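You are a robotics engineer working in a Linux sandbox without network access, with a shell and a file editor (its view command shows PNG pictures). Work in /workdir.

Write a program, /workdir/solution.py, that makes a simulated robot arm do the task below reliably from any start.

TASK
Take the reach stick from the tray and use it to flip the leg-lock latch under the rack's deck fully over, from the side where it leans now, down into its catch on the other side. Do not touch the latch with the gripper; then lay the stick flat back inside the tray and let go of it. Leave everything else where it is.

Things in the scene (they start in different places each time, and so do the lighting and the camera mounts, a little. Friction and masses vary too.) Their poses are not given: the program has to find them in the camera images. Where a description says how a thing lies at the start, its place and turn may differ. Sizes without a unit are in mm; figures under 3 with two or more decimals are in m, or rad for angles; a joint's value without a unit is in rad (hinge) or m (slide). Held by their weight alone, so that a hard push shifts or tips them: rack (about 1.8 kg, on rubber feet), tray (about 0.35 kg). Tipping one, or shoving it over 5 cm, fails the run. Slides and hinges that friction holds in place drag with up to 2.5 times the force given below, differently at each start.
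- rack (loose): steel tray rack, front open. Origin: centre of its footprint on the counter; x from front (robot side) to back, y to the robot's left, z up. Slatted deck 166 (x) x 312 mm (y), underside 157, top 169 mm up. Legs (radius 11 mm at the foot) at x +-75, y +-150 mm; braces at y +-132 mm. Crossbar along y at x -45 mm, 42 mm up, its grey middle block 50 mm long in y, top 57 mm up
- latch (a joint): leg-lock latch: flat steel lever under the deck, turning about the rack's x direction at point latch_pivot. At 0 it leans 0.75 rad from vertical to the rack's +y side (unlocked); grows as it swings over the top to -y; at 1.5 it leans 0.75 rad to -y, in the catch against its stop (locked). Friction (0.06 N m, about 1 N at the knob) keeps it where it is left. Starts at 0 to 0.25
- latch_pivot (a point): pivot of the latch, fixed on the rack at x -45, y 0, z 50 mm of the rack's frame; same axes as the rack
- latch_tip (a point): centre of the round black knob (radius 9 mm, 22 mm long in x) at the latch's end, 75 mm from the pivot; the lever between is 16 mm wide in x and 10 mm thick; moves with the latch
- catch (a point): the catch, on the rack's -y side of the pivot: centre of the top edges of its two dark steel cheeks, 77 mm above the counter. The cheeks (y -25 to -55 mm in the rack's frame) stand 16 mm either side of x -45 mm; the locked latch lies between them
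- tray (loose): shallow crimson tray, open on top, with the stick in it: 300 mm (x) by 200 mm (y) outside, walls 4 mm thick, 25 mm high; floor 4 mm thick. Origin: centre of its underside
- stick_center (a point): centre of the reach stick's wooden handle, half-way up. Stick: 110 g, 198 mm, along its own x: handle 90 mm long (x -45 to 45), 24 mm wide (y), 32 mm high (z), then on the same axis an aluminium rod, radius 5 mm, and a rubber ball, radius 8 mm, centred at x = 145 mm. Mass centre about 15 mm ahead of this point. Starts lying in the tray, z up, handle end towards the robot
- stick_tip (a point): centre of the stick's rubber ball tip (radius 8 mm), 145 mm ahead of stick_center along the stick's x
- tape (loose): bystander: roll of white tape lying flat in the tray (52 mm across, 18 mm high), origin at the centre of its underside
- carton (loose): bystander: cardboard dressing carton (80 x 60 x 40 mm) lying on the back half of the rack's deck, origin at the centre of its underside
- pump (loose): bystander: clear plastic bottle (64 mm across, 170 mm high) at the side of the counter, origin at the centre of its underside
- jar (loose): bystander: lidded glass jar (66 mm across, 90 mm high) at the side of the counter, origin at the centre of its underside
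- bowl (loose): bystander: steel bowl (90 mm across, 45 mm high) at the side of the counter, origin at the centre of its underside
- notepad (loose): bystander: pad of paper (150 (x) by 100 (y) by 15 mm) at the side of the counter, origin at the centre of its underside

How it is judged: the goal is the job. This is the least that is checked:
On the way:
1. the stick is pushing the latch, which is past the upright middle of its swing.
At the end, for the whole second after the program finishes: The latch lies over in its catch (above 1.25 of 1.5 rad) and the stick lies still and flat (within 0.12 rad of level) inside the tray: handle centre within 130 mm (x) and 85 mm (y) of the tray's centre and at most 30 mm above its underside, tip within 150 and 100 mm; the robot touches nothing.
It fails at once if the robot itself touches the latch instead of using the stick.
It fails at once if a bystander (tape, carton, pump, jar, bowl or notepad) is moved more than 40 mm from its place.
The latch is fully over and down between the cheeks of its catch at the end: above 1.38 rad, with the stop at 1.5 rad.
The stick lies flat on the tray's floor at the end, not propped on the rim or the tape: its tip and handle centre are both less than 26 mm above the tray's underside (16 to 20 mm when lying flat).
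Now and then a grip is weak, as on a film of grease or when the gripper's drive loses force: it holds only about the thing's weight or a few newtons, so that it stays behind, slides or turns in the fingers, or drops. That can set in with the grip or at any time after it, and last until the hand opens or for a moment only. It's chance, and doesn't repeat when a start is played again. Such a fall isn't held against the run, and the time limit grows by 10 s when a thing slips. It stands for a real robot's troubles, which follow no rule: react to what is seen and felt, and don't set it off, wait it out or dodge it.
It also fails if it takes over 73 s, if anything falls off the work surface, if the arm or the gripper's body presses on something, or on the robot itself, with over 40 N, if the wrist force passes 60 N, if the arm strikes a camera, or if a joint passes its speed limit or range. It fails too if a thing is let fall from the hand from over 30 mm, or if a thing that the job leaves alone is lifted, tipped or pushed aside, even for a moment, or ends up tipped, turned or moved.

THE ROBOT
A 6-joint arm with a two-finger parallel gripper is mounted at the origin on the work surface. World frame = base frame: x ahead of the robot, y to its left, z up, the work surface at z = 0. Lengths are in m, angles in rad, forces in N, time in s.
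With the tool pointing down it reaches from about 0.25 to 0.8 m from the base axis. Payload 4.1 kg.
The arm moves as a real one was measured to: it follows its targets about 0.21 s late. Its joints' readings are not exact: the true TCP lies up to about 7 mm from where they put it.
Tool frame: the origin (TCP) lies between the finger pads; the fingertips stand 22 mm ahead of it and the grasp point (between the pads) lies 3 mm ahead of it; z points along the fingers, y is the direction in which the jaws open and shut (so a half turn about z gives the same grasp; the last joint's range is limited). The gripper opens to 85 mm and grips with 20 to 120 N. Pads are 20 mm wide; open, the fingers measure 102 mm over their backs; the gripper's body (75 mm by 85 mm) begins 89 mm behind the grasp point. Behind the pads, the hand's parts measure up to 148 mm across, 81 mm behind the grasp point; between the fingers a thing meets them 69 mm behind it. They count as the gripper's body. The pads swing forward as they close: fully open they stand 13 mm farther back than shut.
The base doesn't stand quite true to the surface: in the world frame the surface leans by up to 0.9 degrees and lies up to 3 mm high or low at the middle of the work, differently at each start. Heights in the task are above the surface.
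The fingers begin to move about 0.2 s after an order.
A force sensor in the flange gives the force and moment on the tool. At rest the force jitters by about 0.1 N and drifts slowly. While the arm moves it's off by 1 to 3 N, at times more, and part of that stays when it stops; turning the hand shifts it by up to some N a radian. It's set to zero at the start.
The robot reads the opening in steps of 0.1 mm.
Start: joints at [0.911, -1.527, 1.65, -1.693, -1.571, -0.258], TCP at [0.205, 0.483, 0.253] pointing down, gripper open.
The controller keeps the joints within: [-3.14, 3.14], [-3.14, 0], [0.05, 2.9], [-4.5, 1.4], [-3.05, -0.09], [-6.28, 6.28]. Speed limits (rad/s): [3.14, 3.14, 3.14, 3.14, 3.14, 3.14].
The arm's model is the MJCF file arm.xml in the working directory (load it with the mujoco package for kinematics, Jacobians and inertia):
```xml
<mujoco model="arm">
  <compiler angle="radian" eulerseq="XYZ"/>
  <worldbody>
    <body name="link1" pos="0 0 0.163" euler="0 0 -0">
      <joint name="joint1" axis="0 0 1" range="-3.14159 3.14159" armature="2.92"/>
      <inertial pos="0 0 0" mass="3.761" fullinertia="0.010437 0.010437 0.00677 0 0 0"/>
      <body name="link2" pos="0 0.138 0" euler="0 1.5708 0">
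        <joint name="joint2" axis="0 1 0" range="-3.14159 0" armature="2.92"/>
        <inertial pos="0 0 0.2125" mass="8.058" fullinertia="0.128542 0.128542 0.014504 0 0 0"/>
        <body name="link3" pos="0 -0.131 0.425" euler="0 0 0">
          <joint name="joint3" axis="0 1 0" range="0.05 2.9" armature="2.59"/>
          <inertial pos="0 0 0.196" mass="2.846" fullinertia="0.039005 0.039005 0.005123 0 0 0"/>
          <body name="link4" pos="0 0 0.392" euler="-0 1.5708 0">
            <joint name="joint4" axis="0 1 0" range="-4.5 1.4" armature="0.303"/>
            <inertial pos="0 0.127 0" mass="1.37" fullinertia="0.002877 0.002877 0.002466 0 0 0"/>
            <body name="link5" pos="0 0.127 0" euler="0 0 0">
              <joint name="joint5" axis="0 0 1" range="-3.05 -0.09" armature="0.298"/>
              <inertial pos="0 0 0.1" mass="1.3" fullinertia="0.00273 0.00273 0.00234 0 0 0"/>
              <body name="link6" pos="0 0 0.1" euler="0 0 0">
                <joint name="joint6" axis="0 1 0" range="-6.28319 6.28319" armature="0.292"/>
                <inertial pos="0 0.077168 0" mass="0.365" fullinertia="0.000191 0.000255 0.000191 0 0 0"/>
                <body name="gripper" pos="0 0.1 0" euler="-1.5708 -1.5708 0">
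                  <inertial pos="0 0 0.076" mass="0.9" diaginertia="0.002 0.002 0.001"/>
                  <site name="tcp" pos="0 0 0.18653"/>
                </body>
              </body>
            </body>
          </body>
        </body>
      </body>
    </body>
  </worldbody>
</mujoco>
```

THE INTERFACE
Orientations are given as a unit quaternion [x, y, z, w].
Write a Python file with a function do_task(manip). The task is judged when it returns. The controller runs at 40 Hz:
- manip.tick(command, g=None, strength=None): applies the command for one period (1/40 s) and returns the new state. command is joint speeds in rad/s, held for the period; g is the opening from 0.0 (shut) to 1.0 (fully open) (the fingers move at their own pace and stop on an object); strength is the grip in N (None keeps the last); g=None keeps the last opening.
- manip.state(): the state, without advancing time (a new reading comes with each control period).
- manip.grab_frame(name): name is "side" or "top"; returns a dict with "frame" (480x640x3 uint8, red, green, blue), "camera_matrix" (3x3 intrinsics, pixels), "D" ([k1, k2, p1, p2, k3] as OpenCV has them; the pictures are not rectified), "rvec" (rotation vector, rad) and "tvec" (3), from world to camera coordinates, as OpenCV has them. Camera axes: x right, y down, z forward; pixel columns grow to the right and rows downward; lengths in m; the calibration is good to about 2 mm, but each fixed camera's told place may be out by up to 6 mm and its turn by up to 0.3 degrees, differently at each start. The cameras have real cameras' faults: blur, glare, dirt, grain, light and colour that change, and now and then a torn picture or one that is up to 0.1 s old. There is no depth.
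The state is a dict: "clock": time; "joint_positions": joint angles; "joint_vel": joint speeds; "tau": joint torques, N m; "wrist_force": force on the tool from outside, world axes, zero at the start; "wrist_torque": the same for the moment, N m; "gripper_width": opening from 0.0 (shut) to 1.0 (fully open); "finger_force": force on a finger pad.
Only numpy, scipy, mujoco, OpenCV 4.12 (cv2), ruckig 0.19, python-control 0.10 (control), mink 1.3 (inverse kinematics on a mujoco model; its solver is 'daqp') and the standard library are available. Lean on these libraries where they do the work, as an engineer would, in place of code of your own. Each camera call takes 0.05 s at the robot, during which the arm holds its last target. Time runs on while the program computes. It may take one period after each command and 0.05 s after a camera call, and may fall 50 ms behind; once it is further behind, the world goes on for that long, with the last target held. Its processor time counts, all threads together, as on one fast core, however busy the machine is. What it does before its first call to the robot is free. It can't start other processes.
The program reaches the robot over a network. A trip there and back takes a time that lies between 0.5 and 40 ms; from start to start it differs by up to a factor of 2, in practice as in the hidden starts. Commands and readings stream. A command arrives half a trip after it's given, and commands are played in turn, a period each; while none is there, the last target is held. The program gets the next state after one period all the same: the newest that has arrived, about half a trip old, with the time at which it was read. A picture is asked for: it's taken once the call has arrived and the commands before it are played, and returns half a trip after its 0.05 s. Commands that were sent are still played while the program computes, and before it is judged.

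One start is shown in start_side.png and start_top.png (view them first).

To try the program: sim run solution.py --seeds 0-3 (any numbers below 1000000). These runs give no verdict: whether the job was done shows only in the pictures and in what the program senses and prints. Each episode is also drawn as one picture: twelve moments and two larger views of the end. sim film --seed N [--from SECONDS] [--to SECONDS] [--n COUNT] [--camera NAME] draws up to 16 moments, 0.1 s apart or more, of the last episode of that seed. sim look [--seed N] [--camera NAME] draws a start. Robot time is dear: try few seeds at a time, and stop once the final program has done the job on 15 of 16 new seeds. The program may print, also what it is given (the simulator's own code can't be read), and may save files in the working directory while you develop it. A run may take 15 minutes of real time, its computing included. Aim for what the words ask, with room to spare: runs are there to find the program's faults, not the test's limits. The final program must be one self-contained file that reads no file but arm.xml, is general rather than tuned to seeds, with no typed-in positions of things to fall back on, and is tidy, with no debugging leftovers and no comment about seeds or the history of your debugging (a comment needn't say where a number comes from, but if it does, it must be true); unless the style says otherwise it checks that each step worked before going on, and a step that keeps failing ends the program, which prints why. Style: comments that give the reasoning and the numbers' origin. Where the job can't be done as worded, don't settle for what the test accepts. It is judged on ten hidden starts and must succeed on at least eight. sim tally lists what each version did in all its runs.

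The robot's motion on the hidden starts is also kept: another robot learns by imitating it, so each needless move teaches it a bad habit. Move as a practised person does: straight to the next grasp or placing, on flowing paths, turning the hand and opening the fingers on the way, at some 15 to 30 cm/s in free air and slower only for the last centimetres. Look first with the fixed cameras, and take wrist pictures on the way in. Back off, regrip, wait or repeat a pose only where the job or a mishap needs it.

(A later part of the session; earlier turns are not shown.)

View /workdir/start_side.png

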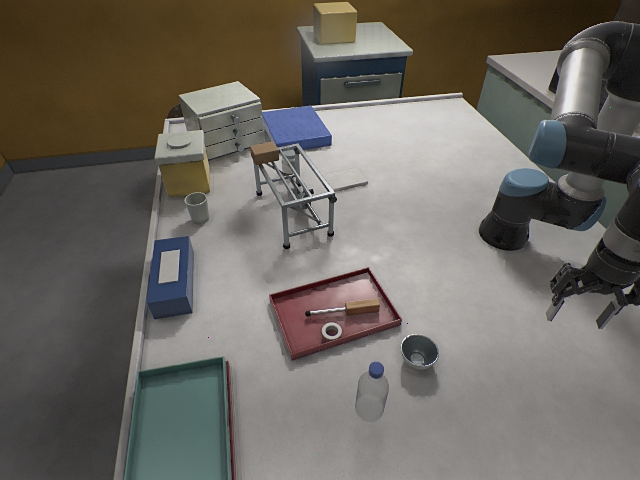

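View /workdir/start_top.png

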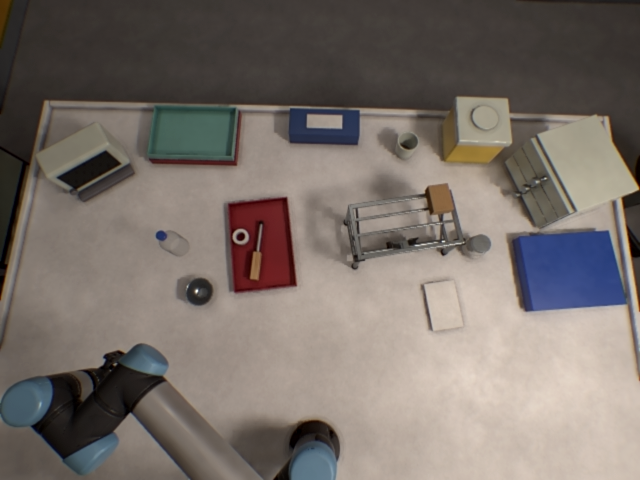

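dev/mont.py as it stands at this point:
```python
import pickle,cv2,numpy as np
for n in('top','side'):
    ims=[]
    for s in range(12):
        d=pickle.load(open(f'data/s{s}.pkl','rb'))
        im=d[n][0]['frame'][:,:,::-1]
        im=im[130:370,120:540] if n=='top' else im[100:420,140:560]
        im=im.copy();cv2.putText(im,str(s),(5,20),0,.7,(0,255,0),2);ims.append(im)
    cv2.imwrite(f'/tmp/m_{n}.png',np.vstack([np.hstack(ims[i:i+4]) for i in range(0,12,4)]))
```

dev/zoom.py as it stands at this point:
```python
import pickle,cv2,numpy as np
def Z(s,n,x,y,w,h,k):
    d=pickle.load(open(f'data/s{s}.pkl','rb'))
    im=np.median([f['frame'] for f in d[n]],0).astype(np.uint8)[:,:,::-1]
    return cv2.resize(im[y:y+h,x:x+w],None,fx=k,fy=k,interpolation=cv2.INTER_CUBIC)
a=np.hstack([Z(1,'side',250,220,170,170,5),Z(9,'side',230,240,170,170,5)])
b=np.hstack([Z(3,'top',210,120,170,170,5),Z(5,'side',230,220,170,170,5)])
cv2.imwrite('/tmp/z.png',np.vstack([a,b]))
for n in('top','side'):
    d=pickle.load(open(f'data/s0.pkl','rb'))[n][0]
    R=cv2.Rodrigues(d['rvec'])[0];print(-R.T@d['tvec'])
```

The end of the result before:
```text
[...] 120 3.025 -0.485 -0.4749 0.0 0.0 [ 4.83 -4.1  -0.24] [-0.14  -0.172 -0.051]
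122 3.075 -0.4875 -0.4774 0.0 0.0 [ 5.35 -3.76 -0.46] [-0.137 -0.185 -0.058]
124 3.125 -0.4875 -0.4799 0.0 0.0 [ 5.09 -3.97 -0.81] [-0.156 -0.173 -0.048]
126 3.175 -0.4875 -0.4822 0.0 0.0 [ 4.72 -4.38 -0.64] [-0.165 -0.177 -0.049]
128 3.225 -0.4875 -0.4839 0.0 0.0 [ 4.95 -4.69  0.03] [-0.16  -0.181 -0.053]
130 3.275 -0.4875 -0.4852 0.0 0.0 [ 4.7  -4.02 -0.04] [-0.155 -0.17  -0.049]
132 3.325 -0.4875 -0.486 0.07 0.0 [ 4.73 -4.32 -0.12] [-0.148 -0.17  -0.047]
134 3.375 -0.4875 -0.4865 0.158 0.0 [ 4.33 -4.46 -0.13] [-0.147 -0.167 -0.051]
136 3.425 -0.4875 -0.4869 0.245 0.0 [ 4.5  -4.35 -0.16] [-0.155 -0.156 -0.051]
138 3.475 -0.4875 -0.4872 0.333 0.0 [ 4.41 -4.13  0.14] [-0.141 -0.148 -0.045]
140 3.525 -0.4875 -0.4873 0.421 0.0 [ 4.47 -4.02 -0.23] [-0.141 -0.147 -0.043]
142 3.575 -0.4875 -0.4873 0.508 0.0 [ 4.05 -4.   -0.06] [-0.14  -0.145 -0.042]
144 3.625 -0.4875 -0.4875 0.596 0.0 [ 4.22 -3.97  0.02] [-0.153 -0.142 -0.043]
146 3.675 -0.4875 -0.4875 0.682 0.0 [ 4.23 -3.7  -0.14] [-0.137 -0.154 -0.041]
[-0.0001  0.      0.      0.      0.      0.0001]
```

```bash
cd /workdir; cat > dev/a_head.py <<'E'
"""Flip the rack's leg-lock latch with the reach stick, then lay the stick back in its tray.

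The two fixed cameras find rack, tray and stick by fitting their known shapes.  The hand takes
the stick from above at its mass centre, carries it level to the rack's open front, slides the
rod in beside the latch and sweeps sideways until the wrist feels the latch's stop.  The cameras
check the stick in the hand before and after the push, the latch, and the stick in the tray.  A
stick that has slipped is laid down and taken afresh; one that has fallen is looked for.

Units are m, rad, N and s.  A pose is a 4x4 matrix in the world frame unless its name says else.
"""
import itertools

import cv2
import mink
import mujoco
import numpy as np
import ruckig
from scipy.interpolate import BSpline
from scipy.optimize import least_squares
from scipy.spatial.transform import Rotation

cv2.setNumThreads(1)  # all threads' time is charged, so more of them gain nothing

# Sizes from the task's description.
HANDLE = np.array([0.045, 0.012, 0.016])  # half sizes
ROD_RADIUS, BALL_RADIUS, TIP_X = 0.005, 0.008, 0.145
MASS_CENTRE_X = 0.015
TRAY_HALF, TRAY_RIM, TRAY_FLOOR = np.array([0.150, 0.100]), 0.025, 0.004
TAPE_RADIUS, TAPE_TOP = 0.026, 0.022
RACK_HALF, DECK_TOP = np.array([0.086, 0.161]), 0.169  # over the feet
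CARTON = np.array([0.040, 0.030, 0.020])  # half sizes
PUMP_RADIUS, PUMP_TOP = 0.032, 0.170
PIVOT = np.array([-0.045, 0.0, 0.050])
LEVER_LENGTH, LEVER_HALF_THICKNESS, KNOB_RADIUS, LATCH_LEAN = 0.075, 0.005, 0.009, 0.75
FULL_OPENING, FINGERTIP = 0.085, 0.022

# The rack's bars as (end, end, half width).  Legs and deck outline are from the description;
# the slats, the low side bars and all widths were measured in the cameras' pictures.
DECK_BARS = ([((x, -0.14, 0.163), (x, 0.14, 0.163), 0.0065) for x in (-0.077, 0.077)]
             + [((x, -0.14, 0.165), (x, 0.14, 0.165), 0.004) for x in (-0.013, 0.032)]
             + [((-0.07, y, 0.163), (0.07, y, 0.163), 0.0065) for y in (-0.15, 0.15)])
LEG_BARS = [((x, y, 0.02), (x, y, 0.14), 0.008) for x in (-0.075, 0.075) for y in (-0.15, 0.15)]

# The part of the counter that is searched, as (low corner, high corner): all that the arm reaches
# in front of it, and half a rack more.
WORK_AREA = np.array([[0.22, -0.60], [0.92, 0.60]])


class Failure(Exception):
    """A step that cannot be done, with the reason."""


# ------------------------------------------------------------------------------------ geometry

def pose(xyz=(0, 0, 0), yaw=0.0, pitch=0.0, roll=0.0):
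    """A pose from a place and turns about z, y and x.  Positive pitch lowers the x axis."""
    T = np.eye(4)
    T[:3, :3] = Rotation.from_euler("ZYX", [yaw, pitch, roll]).as_matrix()
    T[:3, 3] = xyz
    return T


def on_counter(x, y, yaw):
    return pose((x, y, 0), yaw)


def transform(T, points):
    return np.asarray(points) @ T[:3, :3].T + T[:3, 3]


def shifted(T, offset):
    return pose(offset) @ T


def heading(T):
    return np.arctan2(T[1, 0], T[0, 0])


def unit(v):
    return v / np.linalg.norm(v, axis=-1, keepdims=True)


def box_corners(half):
    return np.array(list(itertools.product((-1, 1), repeat=3))) * half


def tip_of(stick):
    return transform(stick, (TIP_X, 0, 0))

E
cat > dev/b_vision.py <<'E'

# ------------------------------------------------------------------------------------ pictures

class Camera:
    """A fixed camera as a pinhole; its pictures are undistorted to match."""

    def __init__(self, shot):
        self.K = np.asarray(shot["camera_matrix"], float)
        self.from_world = pose(np.ravel(shot["tvec"]))
        self.from_world[:3, :3] = Rotation.from_rotvec(np.ravel(shot["rvec"])).as_matrix()
        self.size = shot["frame"].shape[1::-1]
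        self.maps = cv2.initUndistortRectifyMap(
            self.K, np.asarray(shot["D"], float), None, self.K, self.size, cv2.CV_16SC2)

    @property
    def centre(self):
        return np.linalg.inv(self.from_world)[:3, 3]

    def project(self, points, correction=np.eye(4)):
        p = transform(correction @ self.from_world, points) @ self.K.T
        return p[..., :2] / p[..., 2:]

    def sample(self, image, points):
        """The image's values where the points, of shape (rows, columns, 3), appear."""
        uv = self.project(points).astype(np.float32)
        return cv2.remap(image, uv, None, cv2.INTER_LINEAR, borderMode=cv2.BORDER_REPLICATE)

    def plan(self, image, height, cell, area=WORK_AREA):
        """The image redrawn as a map of a level plane: columns along x, rows along y."""
        plane = np.array([[cell, 0, area[0, 0]], [0, cell, area[0, 1]], [0, 0, height], [0, 0, 1]])
        size = tuple(np.round((area[1] - area[0]) / cell).astype(int))
        return cv2.warpPerspective(image, self.K @ self.from_world[:3] @ plane, size,
                                   flags=cv2.INTER_LINEAR | cv2.WARP_INVERSE_MAP,
                                   borderMode=cv2.BORDER_REPLICATE)


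class View:
    """What one camera sees, in colours relative to the bare counter's (1, 1, 1)."""

    def __init__(self, camera, frames):
        self.camera = camera
        images = [self._balanced(frame) for frame in frames]
        if len(images) == 3:  # the median of three drops a torn picture and much of the grain
            a, b, c = images
            images = [np.maximum(np.minimum(a, b), np.minimum(np.maximum(a, b), c))]
        self.rgb = cv2.GaussianBlur(images[-1], (0, 0), 0.6)
        red, green, blue = cv2.split(self.rgb)
        # Differences of channels, unlike their ratios, are not changed by a veil of glare.
        self.grey, self.red, self.wood = (red + green + blue) / 3, red - green, green - blue
        self.visible = np.ones_like(self.grey)

    def _balanced(self, frame):
        """Divide by the colour of the counter nearby: the light differs across the picture."""
        image = cv2.remap(frame, *self.camera.maps, cv2.INTER_LINEAR,
                          borderMode=cv2.BORDER_REPLICATE)
        white = np.median(self.camera.plan(image, 0, 0.02).reshape(-1, 3), axis=0)
        small = cv2.resize(image, None, fx=1 / 8, fy=1 / 8, interpolation=cv2.INTER_AREA)
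        small = small.astype(np.float32)
        relative = small / white
        bare = (np.ptp(relative, axis=2) < 0.15) & (relative.mean(axis=2) > 0.6)
        weight = np.repeat(bare[..., None], 3, axis=2).astype(np.float32)
        local = ((cv2.GaussianBlur(small * weight, (0, 0), 4) + 0.02 * white)
                 / (cv2.GaussianBlur(weight, (0, 0), 4) + 0.02))
        return image * cv2.resize(1 / local.astype(np.float32), self.camera.size)

    def hide(self, points):
        """Mark the outline of these points as showing something that is in the way."""
        outline = cv2.convexHull(np.round(self.camera.project(points)).astype(np.int32))
        cv2.fillConvexPoly(self.visible, outline, 0)

    def hide_rod(self, a, b, radius):
        """The same for a rod with round ends."""
        angles = np.linspace(0, 2 * np.pi, 12, endpoint=False)[:, None]
        right, down = self.camera.from_world[:2, :3]
        ring = radius * (np.cos(angles) * right + np.sin(angles) * down)
        self.hide(np.vstack([a + ring, b + ring]))


# ---------------------------------------------------------------------- the things that stay put

CELL = 0.003  # of the maps; about one pixel of either camera
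YAWS = np.radians(np.arange(-66, 67, 3))  # the rack's front and the tray's end face the robot


def template_grid(reach, yaw=0.0):
    """The coordinates of a square template's cells in the frame of a thing turned by yaw."""
    n = round(reach / CELL)
    y, x = np.mgrid[-n:n + 1, -n:n + 1] * CELL
    return x * np.cos(yaw) + y * np.sin(yaw), y * np.cos(yaw) - x * np.sin(yaw)


def best_match(plan, template, origin=WORK_AREA[0]):
    """Where a template correlates best with a map: (score, x, y)."""
    response = cv2.filter2D(plan, -1, template.astype(np.float32), borderType=cv2.BORDER_CONSTANT)
    _, score, _, cell = cv2.minMaxLoc(response)
    return score, *(origin + np.array(cell) * CELL)


def contrast_template(inside, outside):
    return inside / inside.sum() - outside / outside.sum()


def search_rack(top):
    """Match the deck's bars by the direction of edges alone, as steel may look dark or bright."""
    plan = np.log(top.camera.plan(top.grey, 0.165, CELL) + 0.05)
    gx, gy = cv2.Sobel(plan, -1, 1, 0) / 8, cv2.Sobel(plan, -1, 0, 1) / 8
    energy = gx * gx + gy * gy + 0.02 ** 2  # fainter edges than 2 % a cell count for little
    cos2, sin2 = (cv2.GaussianBlur(g / energy, (0, 0), 1.2) for g in (gx * gx - gy * gy, 2 * gx * gy))
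    matches = []
    for yaw in YAWS:
        x, y = template_grid(0.18, yaw)
        template = np.zeros_like(x)
        for a, b, _ in DECK_BARS:
            on_bar = ((x > a[0] - CELL) & (x < b[0] + CELL) & (y > a[1] - CELL) & (y < b[1] + CELL))
            template[on_bar] = 1 if a[0] == b[0] else -1
        edges = cos2 * np.float32(np.cos(2 * yaw)) + sin2 * np.float32(np.sin(2 * yaw))
        matches.append((*best_match(edges, template / np.abs(template).sum()), yaw))
    return max(matches)


def search_tray(top):
    plan = np.clip(top.camera.plan(top.red, TRAY_RIM / 2, CELL) / 0.15, 0, 1)
    matches = []
    for yaw in YAWS:
        x, y = template_grid(0.21, yaw)
        beyond = np.maximum(np.abs(x) - TRAY_HALF[0], np.abs(y) - TRAY_HALF[1])
        template = contrast_template((beyond < 0) & (beyond > -0.025), (beyond > 0) & (beyond < 0.025))
        matches.append((*best_match(plan, template), yaw))
    return max(matches)


def tray_outline(camera, tray):
    """The edges that bound the tray in a picture: a wall's foot if it faces the camera, else its top."""
    eye = transform(np.linalg.inv(tray), camera.centre)[:2]
    corners = np.array([(1, -1), (1, 1), (-1, 1), (-1, -1), (1, -1)]) * TRAY_HALF
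    edges = []
    for a, b in zip(corners, corners[1:]):
        middle = (a + b) / 2
        z = 0.0 if (eye - middle) @ middle > 0 else TRAY_RIM
        edges.append(((*(0.92 * a + 0.08 * b), z), (*(0.08 * a + 0.92 * b), z), 0.0))
    return edges


def measure_lines(view, thing, lines, reach):
    """Find short pieces of a thing's lines in a picture, within reach pixels of where they belong.

    A line with a width is a bar, found by its two edges; one without is the tray's outline, found
    where the red ends.  Returns the pieces' middles in the thing's frame, their normals in the
    picture, and how far along these they were seen.
    """
    camera, step = view.camera, 0.25
    offsets = np.arange(-reach, reach + step / 2, step)
    found = []
    for a, b, half_width in lines:
        ends = np.linspace(a, b, 1 + round(np.linalg.norm(np.subtract(b, a)) / 0.04))
        for start, end in zip(ends, ends[1:]):
            points = transform(thing, np.linspace(start, end, 9))
            uv = camera.project(points)
            if np.linalg.norm(uv[-1] - uv[0]) < 4:  # seen end on
                continue
            normal = unit((uv[-1] - uv[0])[::-1] * (1, -1))
            if normal @ (uv[4] - camera.project(thing[:3, 3])) < 0:
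                normal = -normal

            def slope(image, shift):
                across = offsets[:, None] + shift + (-0.7, 0.7)
                grid = (uv[:, None] + across.reshape(-1, 1) * normal).astype(np.float32)
                profile = cv2.remap(image, grid, None, cv2.INTER_LINEAR).mean(axis=0)
                return profile[1::2] - profile[::2]

            if half_width:
                half = half_width * camera.K[0, 0] / transform(camera.from_world, points[4])[2]
                response = np.sqrt(np.abs(slope(view.grey, -half) * slope(view.grey, half)))
            else:
                response = -slope(view.red, 0)
            best = response.argmax()
            if response[best] > 0.03 and 0 < best < len(offsets) - 1:
                found.append([*(start + end) / 2, *normal, uv[4] @ normal + offsets[best]])
    found = np.reshape(found, (-1, 6))
    return found[:, :3], found[:, 3:5], found[:, 5]


def adjust(views, rack, tray):
    """Fit rack and tray, each (x, y, yaw), to both pictures and correct the cameras with them.

    The cameras' told poses are out by up to 6 mm and 0.3 degrees, and the counter by up to 3 mm
    and 0.9 degrees; half of each serves as its spread.  The corrections take in the counter's
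    error, so afterwards both cameras agree on a frame in which the counter is z = 0.
    """
    middle = pose(((rack[0] + tray[0]) / 2, (rack[1] + tray[1]) / 2, 0))
    from_middle = np.linalg.inv(middle)
    spread = np.array(([0.003] * 3 + [np.radians(0.15)] * 3) * 2 + [0.0015] + [np.radians(0.45)] * 2)

    def unpack(p):
        errors = p[6:] * spread
        counter = middle @ pose((0, 0, errors[12]), 0, *errors[13:]) @ from_middle
        corrections = [pose(e[:3], *e[3:]) @ view.camera.from_world @ counter
                       @ np.linalg.inv(view.camera.from_world)
                       for view, e in zip(views, (errors[:6], errors[6:12]))]
        return (on_counter(*p[:3]), on_counter(*p[3:6])), corrections

    def residuals(p, pieces):
        things, corrections = unpack(p)
        misses = []
        for (v, t), (points, normals, seen) in pieces.items():
            uv = views[v].camera.project(transform(things[t], points), corrections[v])
            miss = (uv * normals).sum(axis=1) - seen
            misses.append(np.sign(miss) * np.sqrt(np.log1p((miss / 0.7) ** 2)))  # Cauchy's loss
        return np.concatenate([*misses, p[6:]])

    p = np.concatenate([rack, tray, np.zeros(len(spread))])
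    told = [view.camera.from_world for view in views]
    for reach in (5, 3, 2):
        things, corrections = unpack(p)
        pieces = {}
        for v, view in enumerate(views):
            view.camera.from_world = corrections[v] @ told[v]
            pieces[v, 0] = measure_lines(view, things[0], DECK_BARS + LEG_BARS, reach)
            pieces[v, 1] = measure_lines(view, things[1], tray_outline(view.camera, things[1]), reach)
            view.camera.from_world = told[v]
        p = least_squares(residuals, p, args=(pieces,), x_scale="jac", max_nfev=8, ftol=1e-3).x
    things, corrections = unpack(p)
    for view, correction in zip(views, corrections):
        view.camera.from_world = correction @ view.camera.from_world
    adjust.dbg = p, pieces, residuals(p, pieces)
    return things


def find_disc(top, image, height, radius, area):
    """The best-marked disc of a given size in a plane: (score, x, y)."""
    distance = np.hypot(*template_grid(radius + 0.012))
    template = contrast_template(distance < radius, (distance > radius + CELL) & (distance < radius + 0.012))
    return best_match(top.camera.plan(image, height, CELL, area), template, area[0])
E
cat > dev/t1.py <<'E'
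import pickle,time,sys
exec(open('dev/a_head.py').read()+open('dev/b_vision.py').read())
np.set_printoptions(precision=2,suppress=True,linewidth=200)
ims=[];acc={}
for s in range(14):
    d=pickle.load(open(f'data/s{s}.pkl','rb'));t0=time.time()
    views=[View(Camera(d[n][0]),[f['frame'] for f in d[n][:3]]) for n in('top','side')];t1=time.time()
    r=search_rack(views[0]);t=search_tray(views[0]);t2=time.time()
    rack,tray=adjust(views,r[1:],t[1:]);t3=time.time()
    p,pieces,res=adjust.dbg
    print(s,np.array([r[0],t[0]]),(p[:6]-[*r[1:],*t[1:]])*[1e3,1e3,57,1e3,1e3,57],p[6:],np.array([t1-t0,t2-t1,t3-t2]),len(res),np.median(abs(res)).round(2))
    row=[]
    for v,view in enumerate(views):
        c=view.camera;im=cv2.resize((view.rgb[:,:,::-1]*180).clip(0,255).astype(np.uint8),None,fx=3,fy=3,interpolation=cv2.INTER_CUBIC)
        for T,L in((rack,DECK_BARS+LEG_BARS),(tray,tray_outline(c,tray))):
            for a,b,w in L:
                uv=(c.project(transform(T,[a,b]))+.5)*3-.5
                cv2.line(im,*[tuple(np.round(u*16).astype(int)) for u in uv],(0,255,0),1,cv2.LINE_AA,4)
        u=(c.project((rack[:3,3]+tray[:3,3])/2+[0,0,.05])*3).astype(int)
        im=cv2.getRectSubPix(im,(760,480) if v==0 else (480,760),tuple(map(float,u)))
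        row.append(im if v==0 else np.rot90(im))
        for t_ in(0,1):
            P,N,S=pieces[v,t_];m=(c.project(transform((rack,tray)[t_],P))*N).sum(1)-S
            for pp,mm in zip(P,m):
                key=(v,t_,)+(('leg',*pp[:2].round(3)) if t_==0 and pp[2]<.15 else (('x',pp[0].round(3)) if abs(pp[0].round(3)) in(.077,.013,.032,.15) else ('y',pp[1].round(3))))
                acc.setdefault(key,[]).append(-mm)
    ims.append(np.hstack(row))
for k in sorted(acc,key=str):print(*k,len(acc[k]),np.median(acc[k]).round(2),np.std(acc[k]).round(2))
cv2.imwrite('/tmp/z.png',np.vstack([ims[i] for i in(1,4,11,12)]))
E
python dev/t1.py
```

View /tmp/z.png

```text
0 [0.53 0.72] [ -9.43  -4.17  -0.84 -10.23  -2.58  -1.6 ] [-0.74 -0.83 -0.03  0.37 -0.44  0.95  0.65 -0.03  1.15 -0.33  0.37 -0.27 -0.26 -0.43  0.39] [0.05 0.36 0.08] 133 1.05
1 [0.53 0.81] [ -0.53 -10.26   0.7    0.78  -3.69  -1.19] [-0.81  0.59  0.32 -0.41 -0.94 -0.52 -0.64 -0.5   0.5  -0.05 -0.02  0.35 -0.2   0.97  0.87] [0.03 0.39 0.09] 130 0.89
2 [0.58 0.76] [ 1.66  2.82  1.96  0.66 -1.8   0.65] [-0.08  0.18  0.05  0.22  0.06 -0.04 -0.18  0.77  0.82 -0.25 -0.29 -1.29 -0.61 -0.36  0.95] [0.03 0.36 0.07] 137 0.75
3 [0.66 0.72] [ 2.14  1.73 -0.27  0.97 -1.58 -0.75] [-0.   -0.08  0.36 -0.01  0.09  0.06  0.15 -0.1  -0.04  0.08  0.07 -0.35 -0.12 -0.58  0.92] [0.03 0.4  0.09] 132 0.56
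4 [0.49 0.76] [ 0.56  3.77  2.28 -0.76 -1.56  0.15] [-0.28  0.42  0.66  0.67  0.05 -0.38 -0.34  0.29  0.51 -0.89 -0.5  -0.33 -0.66  1.05 -0.16] [0.03 0.38 0.08] 134 0.85
5 [0.53 0.8 ] [-5.68 -7.61  1.51  1.91 -1.08 -0.04] [-0.34 -0.06  0.2   0.77 -0.48 -0.28  0.08  0.12  0.57 -0.56 -0.36 -0.63 -0.33  0.85  2.5 ] [0.02 0.36 0.09] 136 0.93
6 [0.52 0.78] [-2.6   0.98 -1.08 -1.38 -0.01  1.27] [ 0.12  0.08 -0.4  -0.59  0.27 -0.23 -0.13  0.17 -0.04  0.23  0.39 -0.43  0.14  0.83  0.05] [0.03 0.37 0.08] 132 0.56
7 [0.58 0.8 ] [ 4.1  -2.71  1.91  2.28 -1.62 -0.22] [-0.31  0.3   1.06 -0.29 -0.3  -0.35 -0.13 -0.25  0.14  0.16  0.12 -0.36 -0.51 -0.26  1.54] [0.03 0.37 0.08] 134 0.76
8 [0.52 0.75] [-3.91  3.38  0.3  -4.93 -4.78  0.07] [-0.3  -0.4  -0.09 -0.07 -0.34  0.16  0.34 -0.19  0.29  0.04  0.41 -0.06  0.05  0.62  0.91] [0.02 0.39 0.09] 132 0.66
9 [0.5  0.72] [-4.65 -3.37  0.2  -0.1   0.04  1.27] [ 0.15 -0.34  0.34  0.43  0.26  0.26  0.41  0.73  0.54 -0.63  0.38 -0.96 -0.57  1.28  1.06] [0.03 0.38 0.08] 135 0.84
10 [0.49 0.78] [-4.7  -3.6  -1.57 -4.8   0.17  0.61] [ 0.12 -0.02  0.29  0.59  0.22  0.32  0.07  0.72  0.52 -0.83  0.02 -0.88 -0.58  0.51  0.57] [0.03 0.4  0.07] 137 0.67
11 [0.41 0.79] [ 9.61  4.47  2.29  4.77 -4.08  1.06] [-0.22  0.86 -0.07 -0.78 -0.35 -1.24 -0.88  0.15  0.09  0.61 -0.38 -0.23 -0.15  0.76 -0.14] [0.03 0.39 0.08] 123 1.06
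12 [0.59 0.76] [ 2.06  0.47  1.6   1.32 -2.78  0.29] [ 0.01 -0.06  0.34  0.69  0.   -0.12  0.11 -0.53 -0.5  -0.38 -0.45  0.55  0.21  0.18  0.29] [0.02 0.36 0.07] 134 0.64
13 [0.6  0.78] [-5.69 -4.41  0.96 -6.92  0.3   1.22] [-0.41 -0.77 -0.59  0.5  -0.53  0.74  0.56 -0.63  0.13 -0.59  0.46  0.23  0.55  1.02  1.95] [0.03 0.38 0.08] 134 1.08
0 0 leg -0.075 -0.15 15 0.21 0.65
0 0 leg -0.075 0.15 10 0.16 0.98
0 0 leg 0.075 -0.15 8 0.02 1.0
0 0 leg 0.075 0.15 30 0.01 0.81
0 0 x -0.013 93 -0.18 0.71
0 0 x -0.077 96 0.03 0.7
0 0 x 0.032 74 0.56 0.7
0 0 x 0.077 80 0.02 0.72
0 0 y -0.15 49 0.02 0.71
0 0 y 0.15 53 0.05 0.6
0 1 x -0.15 56 -0.31 0.36
0 1 x 0.15 56 -0.28 0.23
0 1 y -0.1 84 -0.05 0.21
0 1 y 0.1 84 -0.17 0.26
1 0 leg -0.075 -0.15 40 0.03 0.6
1 0 leg -0.075 0.15 42 0.22 0.35
1 0 leg 0.075 -0.15 38 -0.1 0.47
1 0 leg 0.075 0.15 41 -0.02 0.39
1 0 x -0.013 96 -0.01 0.57
1 0 x -0.077 91 0.04 0.66
1 0 x 0.032 79 0.52 0.97
1 0 x 0.077 88 -0.03 0.53
1 0 y -0.15 34 0.06 0.71
1 0 y 0.15 52 -0.18 0.73
1 1 x -0.15 56 -0.02 0.2
1 1 x 0.15 52 -0.13 0.31
1 1 y -0.1 84 -0.25 0.18
1 1 y 0.1 72 -0.22 0.24
```

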